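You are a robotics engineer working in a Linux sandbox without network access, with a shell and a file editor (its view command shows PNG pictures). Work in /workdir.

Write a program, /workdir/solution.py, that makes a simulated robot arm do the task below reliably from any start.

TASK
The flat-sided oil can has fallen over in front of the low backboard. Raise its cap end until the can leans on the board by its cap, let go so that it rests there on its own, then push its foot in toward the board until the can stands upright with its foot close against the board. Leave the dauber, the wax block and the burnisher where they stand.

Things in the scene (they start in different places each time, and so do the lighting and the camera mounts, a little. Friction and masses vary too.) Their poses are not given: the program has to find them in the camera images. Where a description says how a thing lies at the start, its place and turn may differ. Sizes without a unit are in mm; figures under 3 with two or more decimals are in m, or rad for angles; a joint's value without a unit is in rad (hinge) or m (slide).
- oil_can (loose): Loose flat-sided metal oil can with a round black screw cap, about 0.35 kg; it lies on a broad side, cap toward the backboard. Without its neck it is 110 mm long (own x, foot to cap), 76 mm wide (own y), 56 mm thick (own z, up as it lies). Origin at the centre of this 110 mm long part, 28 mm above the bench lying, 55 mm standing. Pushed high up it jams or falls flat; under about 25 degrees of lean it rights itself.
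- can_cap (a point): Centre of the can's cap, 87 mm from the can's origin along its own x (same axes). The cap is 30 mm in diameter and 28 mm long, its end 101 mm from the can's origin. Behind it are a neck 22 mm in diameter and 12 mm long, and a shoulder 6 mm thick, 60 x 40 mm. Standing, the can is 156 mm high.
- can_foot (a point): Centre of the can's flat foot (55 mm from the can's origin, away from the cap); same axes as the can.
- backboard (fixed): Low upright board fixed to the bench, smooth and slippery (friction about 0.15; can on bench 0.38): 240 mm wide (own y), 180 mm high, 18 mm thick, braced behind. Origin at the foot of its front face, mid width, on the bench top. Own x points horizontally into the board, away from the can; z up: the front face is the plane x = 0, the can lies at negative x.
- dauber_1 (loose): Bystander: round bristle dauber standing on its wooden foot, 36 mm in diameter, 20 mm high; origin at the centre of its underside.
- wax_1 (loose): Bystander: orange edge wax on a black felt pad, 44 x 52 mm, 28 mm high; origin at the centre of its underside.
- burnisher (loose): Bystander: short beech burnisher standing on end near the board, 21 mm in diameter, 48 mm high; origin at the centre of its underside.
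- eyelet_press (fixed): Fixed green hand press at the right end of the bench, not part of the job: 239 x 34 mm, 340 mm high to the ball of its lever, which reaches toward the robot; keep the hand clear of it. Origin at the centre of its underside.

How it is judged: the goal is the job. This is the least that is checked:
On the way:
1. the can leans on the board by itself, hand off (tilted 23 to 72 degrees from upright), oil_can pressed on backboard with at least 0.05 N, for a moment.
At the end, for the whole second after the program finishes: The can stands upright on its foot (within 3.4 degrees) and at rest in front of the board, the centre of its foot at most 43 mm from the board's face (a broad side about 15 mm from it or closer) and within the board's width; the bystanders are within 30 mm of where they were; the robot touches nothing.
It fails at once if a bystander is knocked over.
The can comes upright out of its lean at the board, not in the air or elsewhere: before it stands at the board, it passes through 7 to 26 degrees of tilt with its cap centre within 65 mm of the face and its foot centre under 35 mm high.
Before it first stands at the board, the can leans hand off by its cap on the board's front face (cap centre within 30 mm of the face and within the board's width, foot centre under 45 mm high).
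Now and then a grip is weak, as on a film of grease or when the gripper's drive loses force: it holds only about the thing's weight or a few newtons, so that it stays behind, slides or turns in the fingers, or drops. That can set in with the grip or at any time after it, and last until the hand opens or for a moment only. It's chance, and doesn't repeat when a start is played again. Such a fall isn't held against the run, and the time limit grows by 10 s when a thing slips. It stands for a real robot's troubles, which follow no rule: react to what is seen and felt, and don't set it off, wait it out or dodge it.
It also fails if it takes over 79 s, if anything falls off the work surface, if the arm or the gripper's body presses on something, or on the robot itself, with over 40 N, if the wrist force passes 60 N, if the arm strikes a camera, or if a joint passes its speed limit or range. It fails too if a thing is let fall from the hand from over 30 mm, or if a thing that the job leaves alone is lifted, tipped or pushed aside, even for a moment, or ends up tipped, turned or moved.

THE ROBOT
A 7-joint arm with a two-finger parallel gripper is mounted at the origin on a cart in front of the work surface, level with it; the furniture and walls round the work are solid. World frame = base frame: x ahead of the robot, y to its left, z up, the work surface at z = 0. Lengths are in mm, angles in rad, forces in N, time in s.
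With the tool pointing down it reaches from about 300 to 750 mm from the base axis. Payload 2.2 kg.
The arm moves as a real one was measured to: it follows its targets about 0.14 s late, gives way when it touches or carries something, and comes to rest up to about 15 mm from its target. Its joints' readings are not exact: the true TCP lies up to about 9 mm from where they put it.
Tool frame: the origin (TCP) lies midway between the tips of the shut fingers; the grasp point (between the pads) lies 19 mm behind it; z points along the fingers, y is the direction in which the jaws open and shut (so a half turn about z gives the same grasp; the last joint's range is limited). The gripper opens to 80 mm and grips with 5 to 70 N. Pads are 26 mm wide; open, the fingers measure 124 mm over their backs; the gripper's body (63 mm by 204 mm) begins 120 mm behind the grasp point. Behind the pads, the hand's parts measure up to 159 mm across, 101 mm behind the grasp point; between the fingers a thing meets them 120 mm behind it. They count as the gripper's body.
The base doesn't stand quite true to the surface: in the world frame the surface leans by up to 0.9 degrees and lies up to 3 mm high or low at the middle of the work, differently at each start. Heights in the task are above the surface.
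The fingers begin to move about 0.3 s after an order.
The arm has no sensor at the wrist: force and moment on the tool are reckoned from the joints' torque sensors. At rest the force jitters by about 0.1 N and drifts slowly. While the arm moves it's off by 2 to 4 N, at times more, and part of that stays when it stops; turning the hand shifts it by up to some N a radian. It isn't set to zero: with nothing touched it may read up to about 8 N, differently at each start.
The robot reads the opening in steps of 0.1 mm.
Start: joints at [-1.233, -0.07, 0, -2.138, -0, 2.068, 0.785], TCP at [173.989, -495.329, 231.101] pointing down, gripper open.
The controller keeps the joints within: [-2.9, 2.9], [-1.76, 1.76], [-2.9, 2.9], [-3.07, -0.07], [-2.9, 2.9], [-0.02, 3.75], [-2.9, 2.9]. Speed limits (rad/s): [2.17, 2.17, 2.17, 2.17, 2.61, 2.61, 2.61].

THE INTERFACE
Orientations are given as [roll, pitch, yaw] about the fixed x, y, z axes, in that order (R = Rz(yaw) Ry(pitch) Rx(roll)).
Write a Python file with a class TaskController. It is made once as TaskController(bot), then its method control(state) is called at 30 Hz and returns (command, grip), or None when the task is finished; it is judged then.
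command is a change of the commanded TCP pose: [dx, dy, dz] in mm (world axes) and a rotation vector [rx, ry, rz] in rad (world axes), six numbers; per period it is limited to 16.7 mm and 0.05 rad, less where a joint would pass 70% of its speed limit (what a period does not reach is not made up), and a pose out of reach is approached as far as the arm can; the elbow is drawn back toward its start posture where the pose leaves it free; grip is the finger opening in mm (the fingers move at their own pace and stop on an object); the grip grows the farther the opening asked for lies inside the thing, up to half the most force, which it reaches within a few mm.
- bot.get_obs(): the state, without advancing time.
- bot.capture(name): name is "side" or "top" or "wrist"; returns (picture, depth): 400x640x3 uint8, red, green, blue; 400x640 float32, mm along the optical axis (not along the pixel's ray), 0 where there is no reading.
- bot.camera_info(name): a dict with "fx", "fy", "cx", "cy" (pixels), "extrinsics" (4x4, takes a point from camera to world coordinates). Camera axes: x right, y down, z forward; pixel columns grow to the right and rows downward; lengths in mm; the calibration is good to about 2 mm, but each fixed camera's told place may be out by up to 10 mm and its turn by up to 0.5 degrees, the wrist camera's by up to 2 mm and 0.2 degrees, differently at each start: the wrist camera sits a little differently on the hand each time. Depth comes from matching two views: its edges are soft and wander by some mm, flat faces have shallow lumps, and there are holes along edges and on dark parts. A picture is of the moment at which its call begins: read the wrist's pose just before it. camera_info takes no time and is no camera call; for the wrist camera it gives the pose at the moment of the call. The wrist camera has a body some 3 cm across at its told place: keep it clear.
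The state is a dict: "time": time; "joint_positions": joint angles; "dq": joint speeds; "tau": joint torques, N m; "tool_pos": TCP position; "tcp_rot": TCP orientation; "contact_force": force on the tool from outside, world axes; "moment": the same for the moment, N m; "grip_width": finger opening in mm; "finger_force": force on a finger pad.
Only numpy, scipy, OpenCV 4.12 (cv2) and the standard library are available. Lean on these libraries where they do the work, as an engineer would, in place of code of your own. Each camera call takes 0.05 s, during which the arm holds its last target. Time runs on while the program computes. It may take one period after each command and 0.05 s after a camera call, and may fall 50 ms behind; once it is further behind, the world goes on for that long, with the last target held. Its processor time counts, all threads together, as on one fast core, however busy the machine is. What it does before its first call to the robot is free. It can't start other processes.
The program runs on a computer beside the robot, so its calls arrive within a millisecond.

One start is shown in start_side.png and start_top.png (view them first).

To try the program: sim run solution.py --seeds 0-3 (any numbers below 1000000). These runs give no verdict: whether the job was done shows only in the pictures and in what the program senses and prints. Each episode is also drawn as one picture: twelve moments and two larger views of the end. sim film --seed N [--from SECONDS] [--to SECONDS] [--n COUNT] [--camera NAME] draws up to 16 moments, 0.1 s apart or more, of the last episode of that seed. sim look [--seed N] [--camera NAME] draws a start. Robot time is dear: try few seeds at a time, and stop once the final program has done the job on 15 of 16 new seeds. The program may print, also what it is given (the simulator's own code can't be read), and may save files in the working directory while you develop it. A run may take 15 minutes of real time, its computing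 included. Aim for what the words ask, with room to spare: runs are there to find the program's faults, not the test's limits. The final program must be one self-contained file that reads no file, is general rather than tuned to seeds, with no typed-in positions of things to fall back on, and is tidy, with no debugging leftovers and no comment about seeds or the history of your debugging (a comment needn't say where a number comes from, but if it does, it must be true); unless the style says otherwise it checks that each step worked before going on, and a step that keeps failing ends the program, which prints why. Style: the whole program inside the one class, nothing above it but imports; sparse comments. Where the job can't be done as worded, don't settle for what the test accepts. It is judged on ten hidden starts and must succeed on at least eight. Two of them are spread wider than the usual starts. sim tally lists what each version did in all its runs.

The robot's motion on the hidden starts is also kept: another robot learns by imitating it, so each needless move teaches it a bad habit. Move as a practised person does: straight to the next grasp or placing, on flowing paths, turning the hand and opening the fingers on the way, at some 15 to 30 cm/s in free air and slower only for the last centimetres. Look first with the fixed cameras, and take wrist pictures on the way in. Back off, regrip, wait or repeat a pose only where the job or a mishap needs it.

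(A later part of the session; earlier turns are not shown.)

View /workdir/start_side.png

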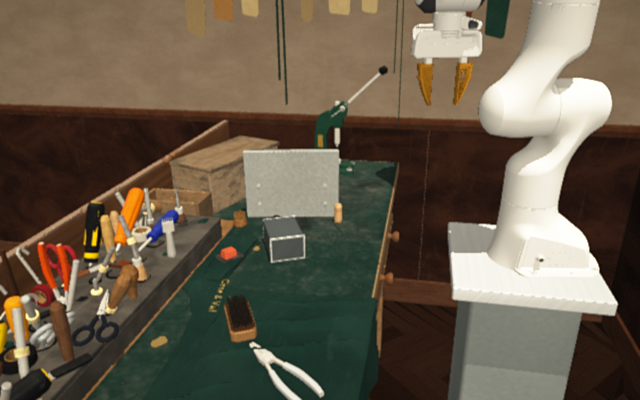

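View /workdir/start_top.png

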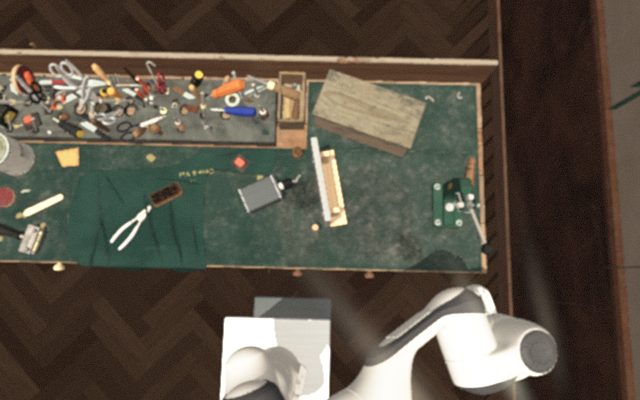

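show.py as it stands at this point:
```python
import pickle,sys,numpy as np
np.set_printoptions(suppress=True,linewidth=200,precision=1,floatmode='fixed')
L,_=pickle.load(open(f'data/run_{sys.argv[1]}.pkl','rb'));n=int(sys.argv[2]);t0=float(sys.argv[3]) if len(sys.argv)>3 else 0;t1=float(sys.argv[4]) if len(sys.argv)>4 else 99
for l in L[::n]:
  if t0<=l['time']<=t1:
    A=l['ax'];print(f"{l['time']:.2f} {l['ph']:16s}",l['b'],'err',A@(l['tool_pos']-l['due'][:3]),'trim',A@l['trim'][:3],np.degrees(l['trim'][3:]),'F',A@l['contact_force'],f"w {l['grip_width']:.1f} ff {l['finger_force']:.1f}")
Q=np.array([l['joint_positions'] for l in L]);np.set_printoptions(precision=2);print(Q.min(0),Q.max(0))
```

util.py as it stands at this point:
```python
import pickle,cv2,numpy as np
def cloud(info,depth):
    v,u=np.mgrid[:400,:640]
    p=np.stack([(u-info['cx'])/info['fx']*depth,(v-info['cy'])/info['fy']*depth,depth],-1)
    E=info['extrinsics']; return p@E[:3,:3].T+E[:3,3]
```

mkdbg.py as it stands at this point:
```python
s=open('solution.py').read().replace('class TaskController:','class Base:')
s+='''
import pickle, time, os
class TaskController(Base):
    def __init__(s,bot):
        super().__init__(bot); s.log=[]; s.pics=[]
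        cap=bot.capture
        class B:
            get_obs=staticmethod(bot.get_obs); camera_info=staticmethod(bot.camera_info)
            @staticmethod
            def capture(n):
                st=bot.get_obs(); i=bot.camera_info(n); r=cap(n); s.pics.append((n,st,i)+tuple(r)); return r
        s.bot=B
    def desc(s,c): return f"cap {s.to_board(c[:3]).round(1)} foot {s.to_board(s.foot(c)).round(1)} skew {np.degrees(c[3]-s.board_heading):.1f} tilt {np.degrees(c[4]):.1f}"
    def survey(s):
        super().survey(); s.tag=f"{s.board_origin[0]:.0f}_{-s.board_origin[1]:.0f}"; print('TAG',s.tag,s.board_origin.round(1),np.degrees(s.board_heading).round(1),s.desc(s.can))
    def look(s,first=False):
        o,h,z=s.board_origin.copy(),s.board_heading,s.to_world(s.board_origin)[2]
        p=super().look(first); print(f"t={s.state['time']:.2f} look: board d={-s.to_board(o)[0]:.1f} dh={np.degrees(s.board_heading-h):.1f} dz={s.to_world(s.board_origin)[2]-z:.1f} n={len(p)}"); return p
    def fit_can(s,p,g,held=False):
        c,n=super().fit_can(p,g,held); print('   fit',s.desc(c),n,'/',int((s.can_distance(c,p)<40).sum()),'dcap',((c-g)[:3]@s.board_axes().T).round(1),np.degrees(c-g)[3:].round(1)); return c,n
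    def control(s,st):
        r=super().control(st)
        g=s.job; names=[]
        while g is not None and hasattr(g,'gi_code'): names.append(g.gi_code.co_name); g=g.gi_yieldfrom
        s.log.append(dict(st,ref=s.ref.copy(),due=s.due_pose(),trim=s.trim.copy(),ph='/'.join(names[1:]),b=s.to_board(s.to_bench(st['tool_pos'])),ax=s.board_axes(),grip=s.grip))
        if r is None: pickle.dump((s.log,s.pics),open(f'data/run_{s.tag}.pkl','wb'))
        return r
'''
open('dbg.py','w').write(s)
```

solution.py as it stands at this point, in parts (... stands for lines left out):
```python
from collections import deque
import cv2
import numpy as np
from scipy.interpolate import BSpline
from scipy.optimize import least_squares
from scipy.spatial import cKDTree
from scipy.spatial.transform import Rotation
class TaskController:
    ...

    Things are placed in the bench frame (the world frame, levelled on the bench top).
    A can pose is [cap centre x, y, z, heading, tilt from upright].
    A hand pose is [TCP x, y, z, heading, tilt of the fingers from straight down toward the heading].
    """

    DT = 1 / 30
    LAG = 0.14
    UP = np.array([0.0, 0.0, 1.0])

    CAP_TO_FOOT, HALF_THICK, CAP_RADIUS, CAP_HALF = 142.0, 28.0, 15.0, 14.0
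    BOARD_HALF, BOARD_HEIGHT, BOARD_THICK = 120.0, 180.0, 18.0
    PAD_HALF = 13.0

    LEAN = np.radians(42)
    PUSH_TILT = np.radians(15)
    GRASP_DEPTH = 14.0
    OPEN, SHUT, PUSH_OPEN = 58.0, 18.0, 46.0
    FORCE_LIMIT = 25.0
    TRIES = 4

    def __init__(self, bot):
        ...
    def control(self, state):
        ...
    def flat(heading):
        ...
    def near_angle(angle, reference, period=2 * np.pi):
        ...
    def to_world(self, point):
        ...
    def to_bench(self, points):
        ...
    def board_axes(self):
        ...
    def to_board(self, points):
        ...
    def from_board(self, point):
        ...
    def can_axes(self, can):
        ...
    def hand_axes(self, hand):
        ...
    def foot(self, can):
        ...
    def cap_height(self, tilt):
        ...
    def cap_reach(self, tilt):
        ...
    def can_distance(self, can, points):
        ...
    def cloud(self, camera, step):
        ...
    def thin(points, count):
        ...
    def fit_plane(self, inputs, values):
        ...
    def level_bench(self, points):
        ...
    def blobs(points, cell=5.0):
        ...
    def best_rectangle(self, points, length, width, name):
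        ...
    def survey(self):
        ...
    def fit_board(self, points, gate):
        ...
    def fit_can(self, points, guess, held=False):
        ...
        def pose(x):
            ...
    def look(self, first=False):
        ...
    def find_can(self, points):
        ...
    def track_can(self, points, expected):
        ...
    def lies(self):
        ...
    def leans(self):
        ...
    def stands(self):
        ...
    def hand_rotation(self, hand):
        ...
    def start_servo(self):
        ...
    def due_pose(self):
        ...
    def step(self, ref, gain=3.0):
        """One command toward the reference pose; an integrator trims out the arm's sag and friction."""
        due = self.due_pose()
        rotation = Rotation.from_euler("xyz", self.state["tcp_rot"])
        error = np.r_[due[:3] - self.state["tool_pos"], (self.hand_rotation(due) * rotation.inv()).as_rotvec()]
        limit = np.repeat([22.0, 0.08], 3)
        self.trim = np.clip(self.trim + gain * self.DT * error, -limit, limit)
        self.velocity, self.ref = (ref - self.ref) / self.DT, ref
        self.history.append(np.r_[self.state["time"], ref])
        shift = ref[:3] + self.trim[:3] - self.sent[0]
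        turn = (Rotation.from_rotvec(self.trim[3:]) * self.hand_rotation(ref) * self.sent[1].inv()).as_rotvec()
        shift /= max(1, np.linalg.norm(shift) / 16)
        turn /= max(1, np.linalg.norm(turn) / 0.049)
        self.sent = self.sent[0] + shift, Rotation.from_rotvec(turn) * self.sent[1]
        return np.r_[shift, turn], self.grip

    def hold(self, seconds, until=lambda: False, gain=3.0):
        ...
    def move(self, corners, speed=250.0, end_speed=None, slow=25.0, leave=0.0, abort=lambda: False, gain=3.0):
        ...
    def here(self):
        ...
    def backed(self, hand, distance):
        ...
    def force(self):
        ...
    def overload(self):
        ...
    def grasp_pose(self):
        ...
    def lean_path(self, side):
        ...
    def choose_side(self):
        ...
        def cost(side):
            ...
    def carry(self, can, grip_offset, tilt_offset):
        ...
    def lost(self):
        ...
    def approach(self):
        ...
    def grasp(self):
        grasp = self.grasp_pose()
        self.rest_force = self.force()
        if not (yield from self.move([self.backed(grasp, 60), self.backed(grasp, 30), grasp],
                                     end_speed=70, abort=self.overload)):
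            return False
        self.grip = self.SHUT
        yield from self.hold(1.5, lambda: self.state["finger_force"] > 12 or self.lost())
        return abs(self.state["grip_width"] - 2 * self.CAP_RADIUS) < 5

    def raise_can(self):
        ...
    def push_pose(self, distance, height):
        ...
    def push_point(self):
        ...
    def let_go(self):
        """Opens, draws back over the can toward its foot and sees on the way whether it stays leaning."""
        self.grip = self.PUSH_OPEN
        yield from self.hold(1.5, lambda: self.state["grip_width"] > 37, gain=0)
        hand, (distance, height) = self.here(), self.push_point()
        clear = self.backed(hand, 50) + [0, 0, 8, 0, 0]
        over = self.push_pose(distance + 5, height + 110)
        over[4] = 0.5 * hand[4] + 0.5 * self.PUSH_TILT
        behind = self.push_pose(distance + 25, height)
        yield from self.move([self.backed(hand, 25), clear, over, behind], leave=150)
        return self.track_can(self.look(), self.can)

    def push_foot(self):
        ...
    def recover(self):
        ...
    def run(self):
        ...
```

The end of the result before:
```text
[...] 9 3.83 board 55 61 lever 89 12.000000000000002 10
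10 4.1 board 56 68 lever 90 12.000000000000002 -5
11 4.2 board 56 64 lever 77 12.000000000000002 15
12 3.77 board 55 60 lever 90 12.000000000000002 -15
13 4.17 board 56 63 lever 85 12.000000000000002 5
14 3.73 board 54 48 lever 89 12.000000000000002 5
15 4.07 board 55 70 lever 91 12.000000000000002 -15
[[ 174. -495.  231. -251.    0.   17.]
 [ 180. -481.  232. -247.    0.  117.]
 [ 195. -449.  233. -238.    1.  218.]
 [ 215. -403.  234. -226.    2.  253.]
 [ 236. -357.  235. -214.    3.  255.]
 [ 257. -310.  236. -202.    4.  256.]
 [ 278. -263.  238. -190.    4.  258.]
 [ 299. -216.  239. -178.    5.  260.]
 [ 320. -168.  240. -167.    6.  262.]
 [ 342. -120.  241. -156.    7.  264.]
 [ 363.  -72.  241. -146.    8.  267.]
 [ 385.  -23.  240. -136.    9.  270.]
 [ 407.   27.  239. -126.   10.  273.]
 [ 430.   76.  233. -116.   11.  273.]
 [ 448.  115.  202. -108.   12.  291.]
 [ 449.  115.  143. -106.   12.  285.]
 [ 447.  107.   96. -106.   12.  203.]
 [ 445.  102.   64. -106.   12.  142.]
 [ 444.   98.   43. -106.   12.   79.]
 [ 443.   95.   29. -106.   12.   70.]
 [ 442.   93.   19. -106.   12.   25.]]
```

```bash
cd /workdir; python3 mkdbg.py; time sim run dbg.py --seeds 0-0; ls pics; python3 show.py 486_45 4
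```

```text
seed 0: ran (12.68 s)
  peaks (forces smoothed over 0.04 s; joint_speed as a share of its limit): {'wrist_N': 2.33, 'joint_speed': 0.45}
  printed:
    TAG 486_45 [485.9 -44.6   0. ] -99.8 cap [-96.5  22.   28. ] foot [-237.5    4.6   28. ] skew 7.0 tilt 90.0
    t=3.18 look: board d=6.3 dh=-0.1 dz=4.1 n=2639
       fit cap [-97.4  23.5  28.5] foot [-237.7    1.2   28. ] skew 9.0 tilt 89.8 2120 / 2120 dcap [5.5 1.7 0.5] [ 1.9 -0.2]
    t=6.07 look: board d=-2.6 dh=0.1 dz=1.0 n=6957
       fit cap [-48.7  14.9 114.3] foot [-156.9   12.9   22.3] skew 1.1 tilt 49.6 6408 / 6408 dcap [-2.5 -1.  -0.6] [0.  1.7]
    t=7.82 look: board d=0.1 dh=-0.0 dz=0.3 n=3919
       fit cap [-20.1  16.  121. ] foot [-119.6   16.7   19.6] skew -0.4 tilt 44.5 3594 / 3594 dcap [ 0.5  6.  -0.1] [-0.4  0.8]
    t=11.33 look: board d=-0.0 dh=0.0 dz=-0.8 n=2401
       fit cap [-27.   21.5 142. ] foot [-27.   21.5  -0. ] skew 0.0 tilt -0.0 1839 / 1839 dcap [ 1.   4.8 -0. ] [ 0. -0.]
    the can stands -1 mm from the board
seed 0 drawn, picture: /workdir/pics/film_17_0.png
1 run
film_17_0.png
0.00 approach/move    [ 494.8 -231.8  231.8] err [0.0 0.0 0.0] trim [0.0 0.0 0.0] [0.0 0.0 0.0] F [-1.3  1.4 -1.5] w 80.5 ff 0.0
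0.18 approach/move    [ 494.7 -231.7  231.8] err [ 1.0 -0.3 -0.0] trim [-0.2  0.1  0.0] [0.0 0.0 0.0] F [-1.2  0.8 -0.9] w 80.5 ff 0.0
0.32 approach/move    [ 492.4 -229.3  230.8] err [ 4.6 -0.2 -1.2] trim [-1.3  0.2  0.2] [0.0 0.0 0.3] F [ 0.6 -1.0 -1.1] w 80.5 ff 0.0
0.45 approach/move    [ 483.0 -222.3  227.8] err [ 9.9  1.0 -4.5] trim [-4.5 -0.0  1.5] [-0.0 -0.0  0.7] F [ 0.8 -1.5 -2.7] w 74.3 ff 0.0
0.58 approach/move    [ 462.3 -211.6  226.4] err [12.0  2.9 -6.4] trim [-9.1 -0.9  3.9] [-0.1 -0.1  1.3] F [-0.1 -3.0 -3.2] w 61.6 ff 0.0
0.72 approach/move    [ 430.9 -198.5  229.0] err [10.3  4.5 -4.3] trim [-13.6  -2.5   6.0] [-0.3 -0.2  2.0] F [-1.4 -1.9 -4.4] w 58.2 ff 0.0
0.85 approach/move    [ 394.4 -186.0  234.0] err [4.3 5.1 0.2] trim [-16.3  -4.5   6.7] [-0.5 -0.4  2.5] F [ 0.2 -1.8 -1.6] w 58.0 ff 0.0
0.98 approach/move    [ 358.3 -176.0  237.9] err [-1.1  3.2  3.6] trim [-16.6  -6.1   5.7] [-0.4 -0.5  2.8] F [-0.2 -3.8 -1.8] w 58.0 ff 0.0
1.12 approach/move    [ 325.2 -167.4  238.9] err [-3.4 -0.1  4.0] trim [-15.5  -6.5   4.0] [-0.3 -0.7  2.9] F [ 1.3 -6.8 -2.5] w 58.0 ff 0.0
1.25 approach/move    [ 294.3 -157.6  237.7] err [-3.4 -2.4  2.3] trim [-14.1  -5.9   2.8] [-0.0 -0.7  2.9] F [ 4.1 -6.8 -0.4] w 58.0 ff 0.0
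1.38 approach/move    [ 264.4 -145.8  236.1] err [-2.2 -2.7  0.1] trim [-13.0  -4.8   2.5] [ 0.1 -0.7  2.9] F [ 1.8 -7.0 -3.4] w 58.0 ff 0.0
1.52 approach/move    [ 234.1 -132.6  235.2] err [-1.3 -1.6 -1.2] trim [-12.4  -3.9   2.8] [ 0.3 -0.7  2.9] F [ 5.2 -8.6 -0.5] w 58.0 ff 0.0
1.65 approach/move    [ 203.0 -118.9  235.2] err [-1.0 -0.3 -1.7] trim [-12.0  -3.6   3.4] [ 0.3 -0.7  2.8] F [ 4.7 -6.8 -3.9] w 58.0 ff 0.0
1.78 approach/move    [ 170.7 -106.7  234.6] err [-1.7 -0.3 -2.6] trim [-11.4  -3.6   4.3] [ 0.4 -0.6  2.8] F [ 7.5 -8.8  0.5] w 58.0 ff 0.0
1.92 approach/move    [137.7 -96.4 233.9] err [-2.8 -2.5 -3.5] trim [-10.5  -3.0   5.6] [ 0.4 -0.4  2.8] F [ 7.9 -7.5 -2.2] w 58.0 ff 0.0
2.05 approach/move    [104.9 -86.5 236.2] err [-3.6 -5.1 -1.4] trim [-9.1 -1.3  6.6] [ 0.4 -0.2  2.8] F [10.5 -7.0 -1.8] w 58.0 ff 0.0
2.18 approach/move    [ 71.8 -76.3 240.6] err [-4.4 -7.4  3.2] trim [-7.5  1.4  6.0] [0.4 0.3 2.9] F [11.0 -7.9 -0.5] w 58.0 ff 0.0
2.32 approach/move    [ 40.4 -64.1 243.2] err [-3.1 -8.0  6.1] trim [-6.0  4.5  3.9] [0.3 0.8 2.9] F [12.7 -7.5 -1.3] w 58.0 ff 0.0
2.45 approach/move    [ 10.4 -50.1 242.0] err [-0.4 -6.9  5.6] trim [-5.4  7.5  1.5] [0.2 1.3 2.9] F [12.5 -7.2 -0.9] w 58.0 ff 0.0
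2.58 approach/move    [-20.4 -34.9 238.0] err [ 1.8 -4.8  3.0] trim [-5.8  9.8 -0.1] [0.1 1.5 2.9] F [12.5 -4.9 -1.3] w 58.0 ff 0.0
2.72 approach/move    [-52.5 -19.6 232.9] err [ 2.8 -2.7  0.6] trim [-6.8 11.2 -0.7] [0.1 1.5 2.9] F [13.4 -6.3 -1.7] w 58.0 ff 0.0
2.85 approach/move    [-85.1  -5.1 226.9] err [ 3.0 -1.7  0.2] trim [-8.0 12.0 -0.8] [-0.0  1.3  2.8] F [16.1 -4.3 -0.5] w 58.0 ff 0.0
2.98 approach/move    [-114.9    9.6  213.4] err [0.7 0.3 5.2] trim [-8.8 12.2 -1.8] [-0.1  1.1  2.9] F [14.0 -4.4  0.7] w 58.0 ff 0.0
3.12 approach/move    [-131.3   20.3  182.7] err [-9.1  4.4 12.0] trim [-6.8 11.2 -5.8] [-0.1  1.0  2.7] F [13.7 -3.5  0.3] w 58.0 ff 0.0
3.30 grasp/move       [-132.3   29.1  122.7] err [-11.0   8.9   6.8] trim [-2.2  8.1 -9.7] [-0.3  0.7  1.9] F [15.1 -3.4 -3.4] w 58.0 ff 0.0
3.43 grasp/move       [-121.5   30.5   90.3] err [-4.5  9.8 -7.6] trim [ 0.6  4.2 -8.6] [-0.6  0.1  1.0] F [15.6 -3.2 -2.1] w 58.0 ff 0.0
3.57 grasp/move       [-110.5   29.0   65.9] err [-1.0  7.4 -8.1] trim [ 1.5  0.8 -5.3] [-0.8 -0.4  0.4] F [16.4 -3.0 -0.7] w 58.0 ff 0.0
3.70 grasp/move       [-103.2   25.3   49.3] err [ 1.1  3.0 -5.7] trim [ 1.3 -1.0 -2.6] [-0.8 -0.7  0.1] F [15.4 -2.5 -1.4] w 58.0 ff 0.0
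3.83 grasp/move       [-100.1   22.3   39.1] err [ 1.1 -0.6 -2.2] trim [ 0.8 -1.3 -1.2] [-0.8 -0.9 -0.1] F [16.2 -2.6 -0.1] w 58.0 ff 0.0
3.97 grasp/move       [-98.9  21.2  32.4] err [ 0.3 -2.0  0.6] trim [ 0.5 -0.6 -1.0] [-0.8 -0.9 -0.2] F [15.2 -3.9 -0.6] w 58.0 ff 0.0
4.10 grasp/move       [-97.5  21.8  25.7] err [-0.3 -1.7  3.1] trim [ 0.6  0.1 -1.9] [-0.7 -0.8 -0.3] F [15.2 -2.9 -0.5] w 58.0 ff 0.0
4.23 grasp/hold       [-95.7  22.3  17.8] err [ 0.1 -1.5  2.3] trim [ 0.6  0.7 -3.1] [-0.6 -0.7 -0.3] F [16.3 -1.4 -0.4] w 58.0 ff 0.0
4.37 grasp/hold       [-94.2  21.9  11.9] err [ 1.4 -1.9 -2.4] trim [ 0.3  1.4 -2.9] [-0.6 -0.7 -0.3] F [16.6 -4.0 -2.9] w 58.0 ff 0.0
4.50 grasp/hold       [-93.5  22.0  10.4] err [ 2.0 -1.8 -4.0] trim [-0.4  2.2 -1.4] [-0.5 -0.7 -0.3] F [16.1 -2.6 -0.5] w 58.0 ff 0.0
4.63 grasp/hold       [-93.8  22.3  10.3] err [ 1.7 -1.4 -4.0] trim [-1.2  2.8  0.2] [-0.4 -0.7 -0.3] F [15.9 -3.7 -0.4] w 48.8 ff 0.0
4.77 grasp/hold       [-94.0  23.1  10.7] err [ 1.5 -0.7 -3.6] trim [-1.8  3.2  1.7] [-0.3 -0.6 -0.3] F [16.0 -3.3 -1.0] w 35.7 ff 0.0
4.90 raise_can/move   [-94.2  24.2  11.3] err [ 1.3  0.5 -3.0] trim [-2.4  3.1  3.0] [-0.0 -0.5 -0.4] F [15.9 -3.7 -2.3] w 27.1 ff 35.0
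5.03 raise_can/move   [-94.2  24.5  11.6] err [ 0.9  0.8 -3.9] trim [-2.9  2.9  4.3] [ 0.1 -0.4 -0.4] F [15.9 -3.4 -2.2] w 27.1 ff 35.0
5.17 raise_can/move   [-93.5  23.1  15.3] err [-0.8 -0.3 -7.8] trim [-2.8  2.8  6.8] [-0.2 -0.4 -0.5] F [17.3 -3.7 -0.4] w 27.1 ff 35.0
5.30 raise_can/move   [-90.0  21.9  27.1] err [-2.3 -1.0 -9.8] trim [-2.2  3.1 10.6] [-0.9 -0.7 -0.6] F [13.5 -1.6 -2.6] w 27.1 ff 35.0
5.43 raise_can/move   [-86.6  20.0  45.8] err [-4.9 -2.2 -5.7] trim [-0.6  3.8 13.6] [-1.7 -1.0 -0.7] F [16.3 -2.0 -1.1] w 26.5 ff 22.7
5.57 raise_can/move   [-80.4  17.0  67.5] err [-5.7 -4.3  2.0] trim [ 1.7  5.2 14.1] [-2.2 -1.2 -0.7] F [14.0 -3.3  0.3] w 26.5 ff 22.2
5.70 raise_can/move   [-70.2  14.6  87.7] err [-3.6 -5.5  8.7] trim [ 3.5  7.2 11.5] [-2.5 -1.2 -0.7] F [13.3 -2.9  0.2] w 26.5 ff 22.2
5.83 raise_can/move   [-57.5  14.0 100.8] err [-0.5 -4.5  9.4] trim [4.2 9.3 7.6] [-2.8 -1.0 -0.8] F [11.6 -3.5  2.0] w 26.5 ff 22.2
5.97 raise_can/move   [-45.5  14.8 106.3] err [ 1.2 -1.8  4.6] trim [ 3.9 10.4  4.9] [-3.1 -0.9 -0.7] F [12.3 -4.3  3.9] w 25.8 ff 35.4
6.15 raise_can/move   [-31.6  17.2 106.1] err [ 0.2  2.7 -2.7] trim [ 3.5 10.2  4.7] [-3.2 -0.8 -0.6] F [10.4 -3.6  5.9] w 25.5 ff 35.0
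6.28 raise_can/move   [-28.0  18.7 107.4] err [-0.2  4.8 -3.0] trim [3.7 8.5 6.1] [-3.1 -0.8 -0.5] F [10.1 -3.9  4.8] w 25.5 ff 35.0
6.42 raise_can/move   [-23.8  19.0 111.0] err [-1.6  6.0 -0.9] trim [4.1 6.3 6.8] [-2.8 -0.8 -0.3] F [11.4 -5.1  6.0] w 25.5 ff 35.0
6.55 raise_can/move   [-19.1  19.4 114.1] err [-2.9  7.2  1.1] trim [5.1 3.6 6.6] [-2.5 -0.7 -0.1] F [10.7 -4.7  5.3] w 25.5 ff 35.0
6.68 let_go/hold      [-12.8  18.7 114.9] err [-2.8  7.4  1.1] trim [6.0 1.3 6.3] [-2.4 -0.6  0.0] F [ 9.3 -4.1  5.2] w 25.5 ff 35.0
6.82 let_go/hold      [ -7.1  16.7 114.7] err [-0.4  5.7  0.5] trim [6.0 1.3 6.3] [-2.4 -0.6  0.0] F [11.0 -5.2  5.2] w 25.5 ff 35.0
6.95 let_go/hold      [ -5.7  15.9 115.2] err [1.0 5.0 1.0] trim [6.0 1.3 6.3] [-2.4 -0.6  0.0] F [ 9.7 -4.8  6.5] w 25.5 ff 35.2
7.08 let_go/hold      [ -5.9  15.7 115.8] err [0.8 4.7 1.6] trim [6.0 1.3 6.3] [-2.4 -0.6  0.0] F [10.6 -4.9  4.4] w 31.7 ff 0.1
7.22 let_go/move      [ -4.8  14.7 116.0] err [1.9 3.8 1.8] trim [5.5 0.2 5.7] [-2.0 -0.6  0.1] F [ 9.0 -4.1  4.6] w 43.6 ff 0.5
7.35 let_go/move      [ -6.3  14.7 116.4] err [3.4 3.8 0.4] trim [ 4.5 -1.3  5.2] [-1.3 -0.7  0.2] F [12.6 -3.5  4.2] w 45.9 ff 0.0
7.48 let_go/move      [-13.2  14.7 118.1] err [ 8.5  3.8 -5.4] trim [ 1.9 -2.9  6.4] [-0.7 -0.6  0.2] F [13.1 -2.7  3.8] w 46.0 ff 0.0
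7.62 let_go/move      [-32.4  13.1 124.8] err [ 10.9   2.2 -10.2] trim [-2.3 -4.0  9.9] [-0.2 -0.4 -0.0] F [12.8 -2.8  3.0] w 46.0 ff 0.0
7.75 let_go/move      [-65.7  11.5 135.5] err [ 6.8  0.9 -7.8] trim [-5.9 -4.5 13.7] [ 0.5 -0.1 -0.1] F [13.3 -2.9  3.7] w 46.0 ff 0.0
7.93 push_foot/move   [-110.2    9.2  150.0] err [ 1.4 -1.2  8.8] trim [-6.9 -4.3 13.2] [ 1.3  0.1 -0.1] F [12.2 -3.8  4.2] w 46.0 ff 0.0
8.07 push_foot/move   [-136.3   10.7  146.7] err [-9.8 -0.2 10.8] trim [-4.9 -3.9  8.7] [ 2.0  0.2 -0.0] F [13.7 -5.5  3.9] w 46.0 ff 0.0
8.20 push_foot/move   [-158.6   16.7  131.5] err [-12.5   3.9   7.0] trim [-0.0 -4.8  5.2] [ 2.4  0.3 -0.0] F [13.3 -4.7  4.1] w 46.0 ff 0.0
8.33 push_foot/move   [-168.1   22.6  111.9] err [-6.3  7.7  3.4] trim [ 3.7 -7.4  3.5] [ 2.6  0.1 -0.0] F [15.2 -3.2  3.4] w 46.0 ff 0.0
8.47 push_foot/move   [-165.8   24.6   90.7] err [4.6 8.3 3.7] trim [  3.5 -10.8   2.1] [2.7 0.0 0.1] F [15.9 -1.9  0.1] w 46.0 ff 0.0
8.60 push_foot/move   [-160.8   19.3   69.1] err [10.0  2.6  3.5] trim [  0.0 -12.9   0.6] [ 2.5 -0.0  0.2] F [17.5 -2.3 -1.4] w 46.0 ff 0.0
8.73 push_foot/move   [-160.5    9.8   53.2] err [ 5.6 -6.9  3.2] trim [ -3.2 -11.5  -0.7] [2.1 0.0 0.2] F [14.1 -3.0 -1.2] w 46.0 ff 0.0
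8.87 push_foot/move   [-160.3    5.1   43.9] err [ -2.4 -11.6   0.7] trim [-3.4 -7.4 -1.5] [ 1.5 -0.1  0.1] F [14.3 -4.3 -0.3] w 46.0 ff 0.0
9.00 push_foot/move   [-157.1    5.7   40.1] err [ -7.6 -11.0  -1.5] trim [-0.9 -2.8 -1.2] [ 0.9 -0.2 -0.0] F [15.3 -5.1  0.5] w 46.0 ff 0.0
9.13 push_foot/move   [-148.4   10.0   39.0] err [-8.3 -6.7 -0.4] trim [ 2.5  0.6 -0.7] [ 0.4 -0.3  0.1] F [13.5 -4.9 -0.3] w 46.0 ff 0.0
9.27 push_foot/move   [-138.1   15.6   37.7] err [-7.5 -1.1  1.5] trim [ 5.5  1.9 -1.1] [ 0.0 -0.3  0.3] F [11.8 -4.9  2.3] w 46.0 ff 0.8
9.40 push_foot/move   [-126.7   18.3   34.7] err [-5.6  1.6  1.8] trim [ 8.1  1.5 -1.9] [-0.2 -0.2  0.6] F [13.9 -5.1 -0.9] w 46.0 ff 0.5
9.53 push_foot/move   [-113.9   18.7   30.0] err [-2.1  2.0  0.5] trim [ 9.5  0.7 -2.3] [-0.3 -0.1  0.8] F [13.9 -3.1 -0.0] w 46.0 ff 0.4
9.67 push_foot/move   [-101.6   18.0   25.1] err [ 0.8  1.3 -0.9] trim [ 9.5  0.1 -2.1] [-0.3 -0.1  1.0] F [16.1 -4.6  0.8] w 46.0 ff 0.3
9.80 push_foot/move   [-91.0  17.4  21.0] err [ 2.0  0.7 -1.6] trim [ 8.9 -0.3 -1.6] [-0.2 -0.1  1.0] F [14.2 -3.1  0.5] w 46.0 ff 0.2
9.93 push_foot/move   [-81.9  16.9  17.6] err [ 2.0  0.3 -1.5] trim [ 8.1 -0.4 -1.0] [-0.2 -0.1  1.1] F [14.3 -5.1  2.0] w 46.0 ff 1.3
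10.07 push_foot/move   [-76.1  17.1  15.5] err [ 1.8  0.4 -1.4] trim [ 7.5 -0.6 -0.4] [-0.1 -0.2  1.1] F [13.6 -3.8 -0.0] w 46.0 ff 0.4
10.20 push_foot/move   [-72.3  17.2  14.0] err [ 0.6  0.5 -1.0] trim [ 7.0 -0.8  0.1] [-0.1 -0.2  1.1] F [14.1 -3.9 -0.5] w 46.0 ff 0.4
10.33 push_foot/hold   [-69.6  17.1  12.9] err [-0.0  0.5 -0.8] trim [ 7.0 -0.8  0.1] [-0.1 -0.2  1.1] F [14.4 -3.3  0.7] w 46.0 ff 0.3
10.47 push_foot/move   [-68.6  17.2  12.6] err [ 1.0  0.5 -1.0] trim [ 6.8 -0.9  0.3] [-0.1 -0.2  1.1] F [13.3 -3.7  0.3] w 46.0 ff 0.4
10.60 push_foot/move   [-69.0  17.1  12.6] err [ 2.3  0.4 -1.2] trim [ 6.2 -1.1  0.7] [-0.1 -0.2  1.0] F [14.3 -3.5  0.5] w 46.0 ff 0.2
10.73 push_foot/move   [-73.6  16.0  12.8] err [ 8.0 -0.7 -5.5] trim [ 3.9 -1.0  2.0] [-0.2 -0.2  0.9] F [15.9 -4.7 -0.5] w 46.0 ff 0.0
10.87 push_foot/move   [-83.2  14.2  21.1] err [ 11.5  -2.5 -14.0] trim [-0.4 -0.2  6.3] [-0.5 -0.3  0.5] F [16.6 -5.0 -1.2] w 46.0 ff 0.0
11.00 push_foot/move   [-99.4  14.7  42.3] err [  4.6  -2.0 -13.0] trim [-3.5  0.7 12.1] [-0.9 -0.6  0.2] F [14.5 -4.3 -1.8] w 46.0 ff 0.0
11.13 push_foot/move   [-114.4   15.9   67.8] err [-4.9 -0.8 -3.5] trim [-2.9  1.2 15.0] [-1.2 -0.7 -0.2] F [14.1 -4.7  1.5] w 46.0 ff 0.0
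11.27 push_foot/move   [-121.1   16.8   86.9] err [-8.3  0.1  4.6] trim [ 0.1  1.2 14.2] [-1.3 -0.7 -0.4] F [14.1 -6.0  1.1] w 46.0 ff 0.0
[-1.23 -0.39 -0.16 -2.43 -0.80  1.65 -0.36] [ 0.58  0.48  0.43 -1.86  0.01  2.49  0.79]

real	0m14.692s
user	0m0.027s
sys	0m0.004s
```

View /workdir/pics/film_17_0.png

```bash
cd /workdir; sim film --seed 0 --from 6.6 --to 10.6 --n 16; python3 - <<'E'
from util import *
L,P=pickle.load(open('data/run_486_45.pkl','rb'))
I=[p[3][...,::-1] for p in P[1:]]
cv2.imwrite('w.png',np.vstack([np.hstack(I[:2]),np.hstack(I[2:4])]))
E
```

View /workdir/w.png

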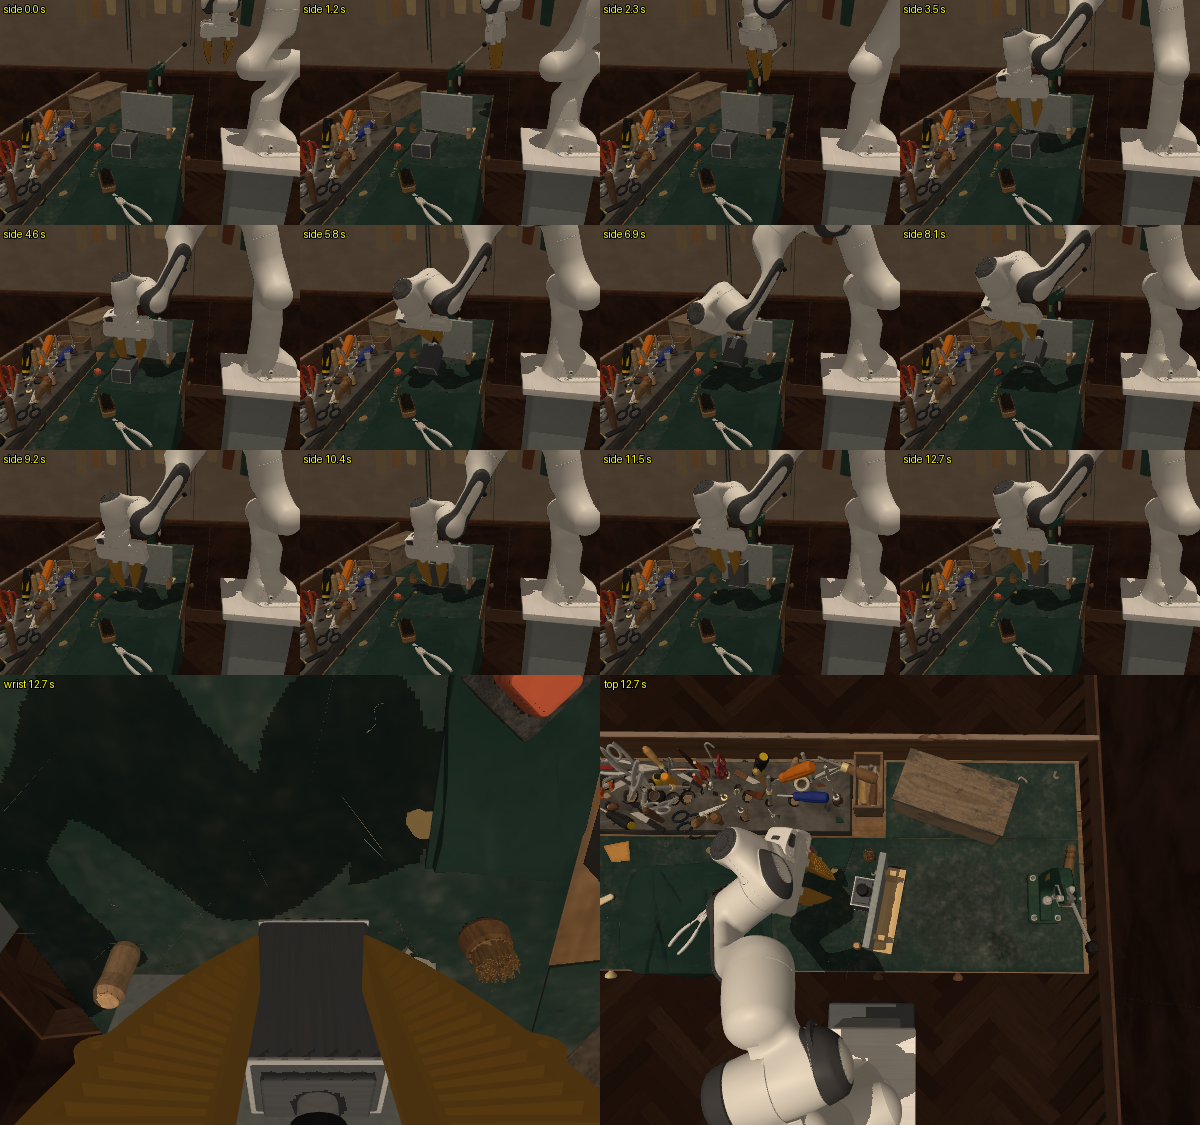

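```text
picture: /workdir/pics/part_0_0.png
```

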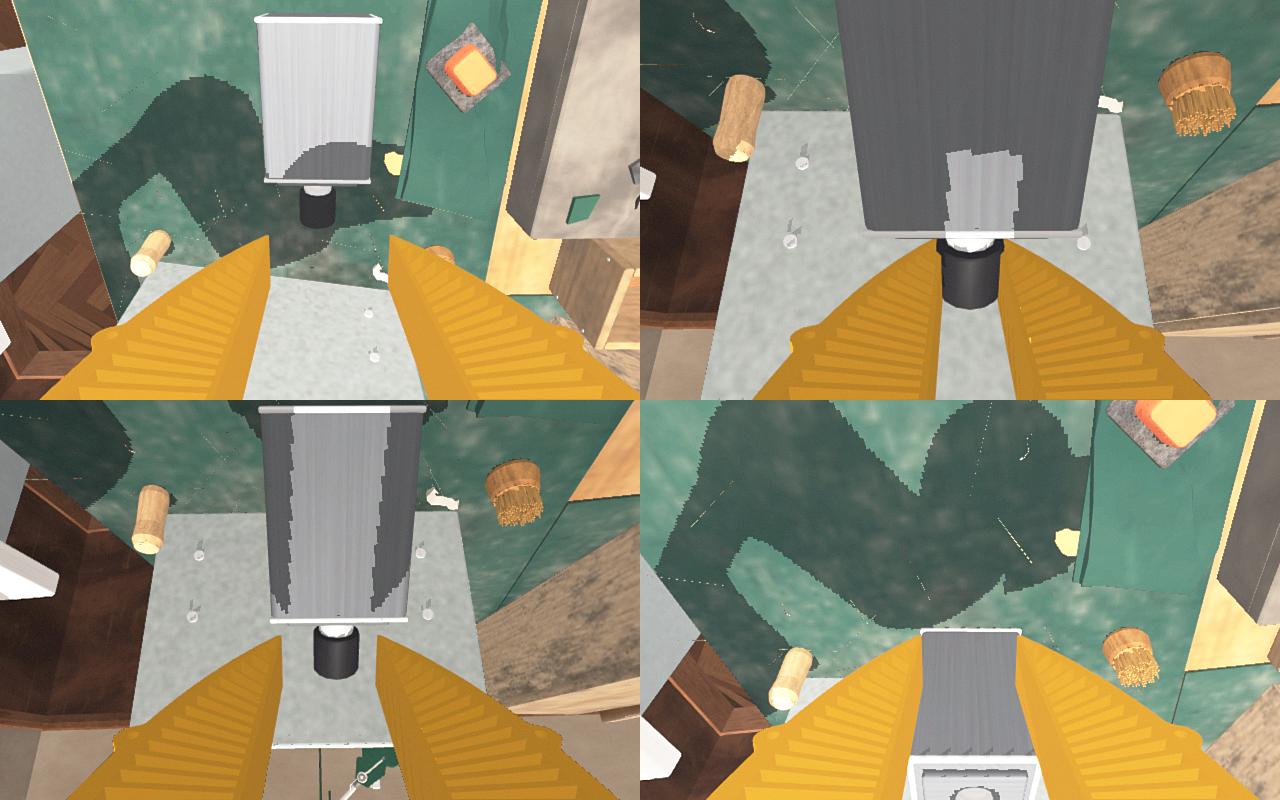

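```bash
cd /workdir; cat > sid.py <<'E'
import pickle,numpy as np
from scipy.spatial.transform import Rotation as R
import solution
np.set_printoptions(suppress=True,linewidth=200,precision=3)
DH=[(0,333,0),(0,0,-1),(0,316,1),(82.5,0,1),(-82.5,384,-1),(0,0,1),(88,0,1)]
def fk(q,L=0):
    T=np.eye(4);Z=[];O=[]
    for (a,d,al),t in zip(DH,q):
        al*=np.pi/2;c,s,ca,sa=np.cos(t),np.sin(t),np.cos(al),np.sin(al)
        T=T@np.array([[c,-s,0,a],[s*ca,c*ca,-sa,-d*sa],[s*sa,c*sa,ca,d*ca],[0,0,0,1]]);Z.append(T[:3,2]);O.append(T[:3,3])
    p=T[:3,3]+L*T[:3,2];Z=np.array(Z)
    return p,np.vstack([np.cross(Z,p-np.array(O)).T,Z.T]),T
if __name__=='__main__':
  L,_=pickle.load(open('data/run_486_45.pkl','rb'));c=solution.TaskController(None)
  p,J,T=fk(L[0]['joint_positions']);TL=(L[0]['tool_pos']-p)@T[:3,2];print(TL)
  t=np.array([l['time'] for l in L]);P=np.array([l['tool_pos'] for l in L]);S=np.array([l['ref'][:3]+l['trim'][:3] for l in L])
  for lag in np.arange(.1,.28,.02):
    Sd=np.array([np.interp(t-lag,t,S[:,i]) for i in range(3)]).T;print(round(lag,2),(Sd-P).std(0),np.abs(Sd-P).max(0))
  E=[];DQ=np.array([l['dq'] for l in L]);Js=[]
  for l in L:
    e=np.r_[l['ref'][:3]+l['trim'][:3]-l['tool_pos'],(R.from_rotvec(l['trim'][3:])*c.hand_rotation(l['ref'])*R.from_euler('xyz',l['tcp_rot']).inv()).as_rotvec()]
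    E.append(e);Js.append(fk(l['joint_positions'],TL)[1])
  E=np.array(E);Js=np.array(Js);W=np.array([1,1,1,300,300,300])
  A=np.gradient(DQ,t,axis=0)
  for name,F in (('v',[DQ]),('v,a',[DQ,A]),('v,a,s',[DQ,A,np.tanh(DQ/.02)]),('v,a,s,c',[DQ,A,np.tanh(DQ/.02),DQ*0+1])):
    X=np.concatenate([Js*f[:,None,:]*W[None,:,None] for f in F],2).reshape(-1,7*len(F));y=(E*W).ravel()
    k=np.linalg.lstsq(X,y,rcond=None)[0];print(name,(y-X@k).reshape(-1,6).std(0));print(k.reshape(-1,7)*1000)
E
python3 sid.py
```

View /workdir/pics/part_0_0.png

```text
312.29999999999984
0.1 [ 6.714 11.219  9.005] [20.221 29.689 27.704]
0.12 [6.071 9.166 7.48 ] [17.261 24.742 22.783]
0.14 [5.605 7.212 6.017] [15.116 19.8   19.131]
0.16 [5.356 5.475 4.698] [14.918 14.867 16.28 ]
0.18 [5.357 4.232 3.688] [14.886 10.192 14.507]
0.2 [5.614 3.978 3.276] [14.97  13.124 12.832]
0.22 [6.087 4.868 3.672] [15.27  16.449 14.476]
0.24 [6.736 6.449 4.68 ] [16.636 19.132 17.929]
0.26 [7.515 8.332 5.991] [19.045 22.432 23.646]
v [4.379 7.259 6.711 4.389 3.303 3.248]
[[163.837 191.691 182.422 190.914 207.722 168.897 212.426]]
v,a [4.359 4.669 4.602 3.587 3.258 2.721]
[[166.32  193.999 175.655 197.735 203.58  178.62  208.572]
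 [ 14.357  15.731   9.62   12.52    5.411   6.781   9.538]]
v,a,s [4.24  3.465 3.705 3.045 3.026 2.249]
[[150.274 174.932 149.36  169.375 159.86  154.249 170.595]
 [ 13.215  15.746   9.787  14.424   3.811   8.113   7.304]
 [  4.754   6.801   4.395   6.329  18.155  13.908  18.274]]
v,a,s,c [4.453 2.885 3.657 2.729 3.033 2.182]
[[156.04  179.069 144.973 167.413 172.815 156.771 172.317]
 [ 14.571  15.642  10.32   14.709   5.689   9.275   8.998]
 [  5.226   6.482   2.468   7.191  13.883  13.261  19.821]
 [ 15.372 -12.597 -16.764  -6.533   0.878  -3.147   1.812]]
```

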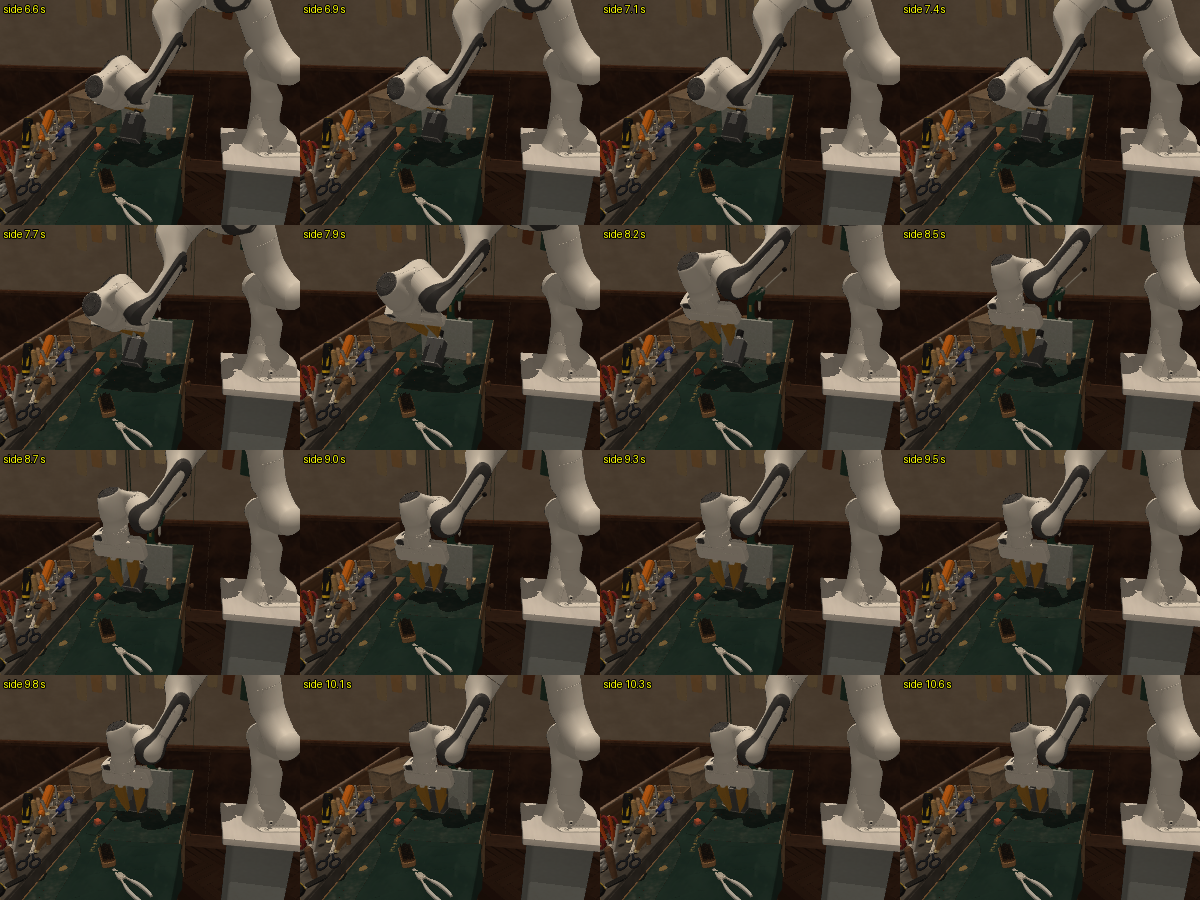

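```bash
cd /workdir; python3 - <<'E'
s=open('solution.py').read()
def rep(a,b):
    global s
    assert a in s,a
    s=s.replace(a,b)
rep("LAG = 0.14","LAG = 0.18")
rep("np.radians(42)","np.radians(40)")
rep("gain=3.0","gain=2.5")
rep('''        shift = ref[:3] + self.trim[:3] - self.sent[0]
        turn = (Rotation.from_rotvec(self.trim[3:]) *''','''        offset = self.trim + 0.6 * error
        shift = ref[:3] + offset[:3] - self.sent[0]
        turn = (Rotation.from_rotvec(offset[3:]) *''')
rep("an integrator trims out","feedback trims out")
rep('''        if not (yield from self.move([self.backed(grasp, 60), self.backed(grasp, 30), grasp],
                                     end_speed=70, abort=self.overload)):
            return False
        self.grip = self.SHUT
''','''        corners = [self.backed(grasp, 60), self.backed(grasp, 30), grasp]
        if not (yield from self.move(corners, end_speed=70, leave=5, abort=self.overload)):
            return False
        self.grip = self.SHUT
        yield from self.move([grasp], speed=70)
''')
rep("return abs(self.state[\"grip_width\"] - 2 * self.CAP_RADIUS) < 5","return not self.lost() and self.state[\"grip_width\"] < 2 * self.CAP_RADIUS + 5")
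rep('''        clear = self.backed(hand, 50) + [0, 0, 8, 0, 0]
        over = self.push_pose(distance + 5, height + 110)
''','''        out = np.r_[self.UP - 0.85 * self.flat(self.board_heading), 0, 0]
        over = self.push_pose(distance + 5, height + 115)
''')
rep("[self.backed(hand, 25), clear, over, behind], leave=150","[hand + 20 * out, hand + 45 * out, over, behind], leave=150")
open('solution.py','w').write(s)
s=open('mkdbg.py').read()
rep("grip=s.grip))","grip=s.grip,can=s.can.copy(),pb=s.to_bench(st['tool_pos'])))")
rep("        if r is None: pickle","""        if r is None:
            out={}
            for l in s.log:
                k=l['ph'].split('/')[0]; e=l['ax']@(l['tool_pos']-l['due'][:3]); out[k]=np.maximum(out.get(k,0),abs(e))
            print('maxerr',{k:v.round().tolist() for k,v in out.items() if k})
            cl=[]
            for l in s.log:
                if l['ph']=='let_go/move' or (l['ph']=='push_foot/move' and l['b'][2]>60 and l['b'][0]<-100 and l['can'][4]>.3 and l['time']<s.log[-1]['time']-1.5):
                    F=np.array([[x,y,z] for x in(-13,0,13) for y in(-25,25) for z in(0,-10,-20,-40)])
                    cl.append(s.can_distance(l['can'],l['pb']+Rotation.from_euler('xyz',l['tcp_rot']).apply(F)).min())
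            print('clear',np.round(cl[::3]))
        if r is None: pickle""")
open('mkdbg.py','w').write(s)
E
python3 mkdbg.py; sim run dbg.py --seeds 1-3
```

```text
seed 1: ran (12.75 s)
  peaks (forces smoothed over 0.04 s; joint_speed as a share of its limit): {'wrist_N': 3.6, 'joint_speed': 0.42}
  printed:
    TAG 547_46 [547.4 -46.4   0. ] -70.5 cap [-111.   -13.5   28. ] foot [-252.3    0.7   28. ] skew -5.7 tilt 90.0
    t=3.25 look: board d=20.4 dh=-0.1 dz=3.7 n=2515
       fit cap [-112.    -4.9   28.4] foot [-253.9    0.5   28. ] skew -2.1 tilt 89.9 2033 / 2033 dcap [19.4  8.7  0.4] [ 3.5 -0.1]
    t=6.10 look: board d=-2.8 dh=0.3 dz=0.2 n=7062
       fit cap [-56.7  -7.1 116. ] foot [-162.4   -5.7   21.2] skew -0.8 tilt 48.1 6274 / 6274 dcap [-2.1 -3.1 -2.3] [-0.2  1.8]
    t=7.95 look: board d=0.4 dh=-0.0 dz=0.2 n=3788
       fit cap [-19.7   1.7 123.7] foot [-115.5    4.4   18.9] skew -1.6 tilt 42.5 3189 / 3190 dcap [1.3 1.7 0.2] [-1.6  0.6]
    t=11.40 look: board d=-0.0 dh=0.0 dz=-0.7 n=2518
       fit cap [-29.3   5.  142. ] foot [-29.1   5.   -0. ] skew -0.3 tilt -0.0 1912 / 1914 dcap [-1.3  0.7 -0. ] [-0.3 -0. ]
    the can stands 1 mm from the board
    maxerr {'approach': [7.0, 7.0, 6.0], 'grasp': [6.0, 3.0, 7.0], 'raise_can': [4.0, 5.0, 10.0], 'let_go': [3.0, 7.0, 9.0], 'push_foot': [9.0, 8.0, 12.0]}
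    clear [ 6.  6.  5.  3.  1.  9. 19. 40. 63. 65. 63. 60. 56. 50. 42. 32.]
seed 2: ran (12.48 s)
  peaks (forces smoothed over 0.04 s; joint_speed as a share of its limit): {'wrist_N': 3.91, 'joint_speed': 0.38}
  printed:
    TAG 493_111 [ 493.1 -110.6    0. ] -96.6 cap [-105.6  -18.2   28. ] foot [-241.6   22.5   28. ] skew -16.7 tilt 90.0
    t=2.92 look: board d=11.3 dh=-1.0 dz=-2.2 n=2115
       fit cap [-106.   -20.4   28.6] foot [-243.9   13.4   28. ] skew -13.8 tilt 89.8 1983 / 1984 dcap [10.6 -0.2  0.6] [ 1.9 -0.2]
    t=5.77 look: board d=-2.6 dh=0.4 dz=1.9 n=7197
       fit cap [-57.1  -9.7 112.5] foot [-166.6   -5.2   22.2] skew -2.3 tilt 50.5 6646 / 6646 dcap [-2.6  0.7 -1.2] [-0.2  3.9]
    t=7.62 look: board d=0.4 dh=-0.1 dz=0.0 n=3581
       fit cap [-20.4  -3.5 121.2] foot [-119.5   -3.4   19.5] skew -0.1 tilt 44.3 3281 / 3282 dcap [0.4 1.6 0.4] [-0.1  0.4]
    t=11.13 look: board d=-0.0 dh=0.0 dz=-1.2 n=2157
       fit cap [-27.4  -3.4 142.1] foot [-27.8  -3.4   0.1] skew -0.1 tilt 0.2 1871 / 1872 dcap [0.6 0.  0.1] [-0.1  0.2]
    the can stands -0 mm from the board
    maxerr {'approach': [5.0, 6.0, 5.0], 'grasp': [4.0, 4.0, 8.0], 'raise_can': [3.0, 5.0, 6.0], 'let_go': [4.0, 4.0, 8.0], 'push_foot': [9.0, 7.0, 11.0]}
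    clear [ 8.  8.  7.  7.  8. 12. 17. 38. 63. 67. 65. 61. 57. 50. 41. 31.]
seed 3: ran (12.45 s)
  peaks (forces smoothed over 0.04 s; joint_speed as a share of its limit): {'wrist_N': 2.59, 'joint_speed': 0.41}
  printed:
    TAG 495_182 [ 494.9 -181.7    0. ] -82.5 cap [-119.4  -21.4   28. ] foot [-258.3    7.8   28. ] skew -11.9 tilt 90.0
    t=2.88 look: board d=0.3 dh=0.6 dz=-0.3 n=2151
       fit cap [-121.2  -17.    29.2] foot [-260.    12.7   28. ] skew -12.1 tilt 89.5 1982 / 1983 dcap [-1.3  3.2  1.2] [ 0.4 -0.5]
    t=5.73 look: board d=-2.8 dh=0.0 dz=0.3 n=6925
       fit cap [-59.8 -10.7 117. ] foot [-165.5   -9.3   22.2] skew -0.8 tilt 48.1 6371 / 6371 dcap [-3.3 -1.9 -2.1] [0.7 2.1]
    t=7.62 look: board d=0.6 dh=-0.0 dz=0.0 n=3572
       fit cap [-21.    0.8 122.8] foot [-118.    -1.1   19.1] skew 1.2 tilt 43.1 3246 / 3247 dcap [ 0.1  0.9 -0.3] [1.1 0.9]
    t=11.10 look: board d=-0.0 dh=0.0 dz=-0.1 n=2217
       fit cap [-28.1   0.2 142.1] foot [-28.8   0.2   0.1] skew -0.0 tilt 0.3 1898 / 1899 dcap [-0.1  1.3  0.1] [-0.   0.3]
    the can stands 1 mm from the board
    maxerr {'approach': [6.0, 9.0, 6.0], 'grasp': [4.0, 2.0, 7.0], 'raise_can': [3.0, 3.0, 8.0], 'let_go': [4.0, 8.0, 11.0], 'push_foot': [8.0, 8.0, 13.0]}
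    clear [ 8.  8.  7.  5.  4.  8. 17. 38. 62. 63. 62. 60. 56. 51. 43. 34.]
seed 1 drawn, picture: /workdir/pics/film_20_1.png
seed 2 drawn, picture: /workdir/pics/film_20_2.png
seed 3 drawn, picture: /workdir/pics/film_20_3.png
3 run
```

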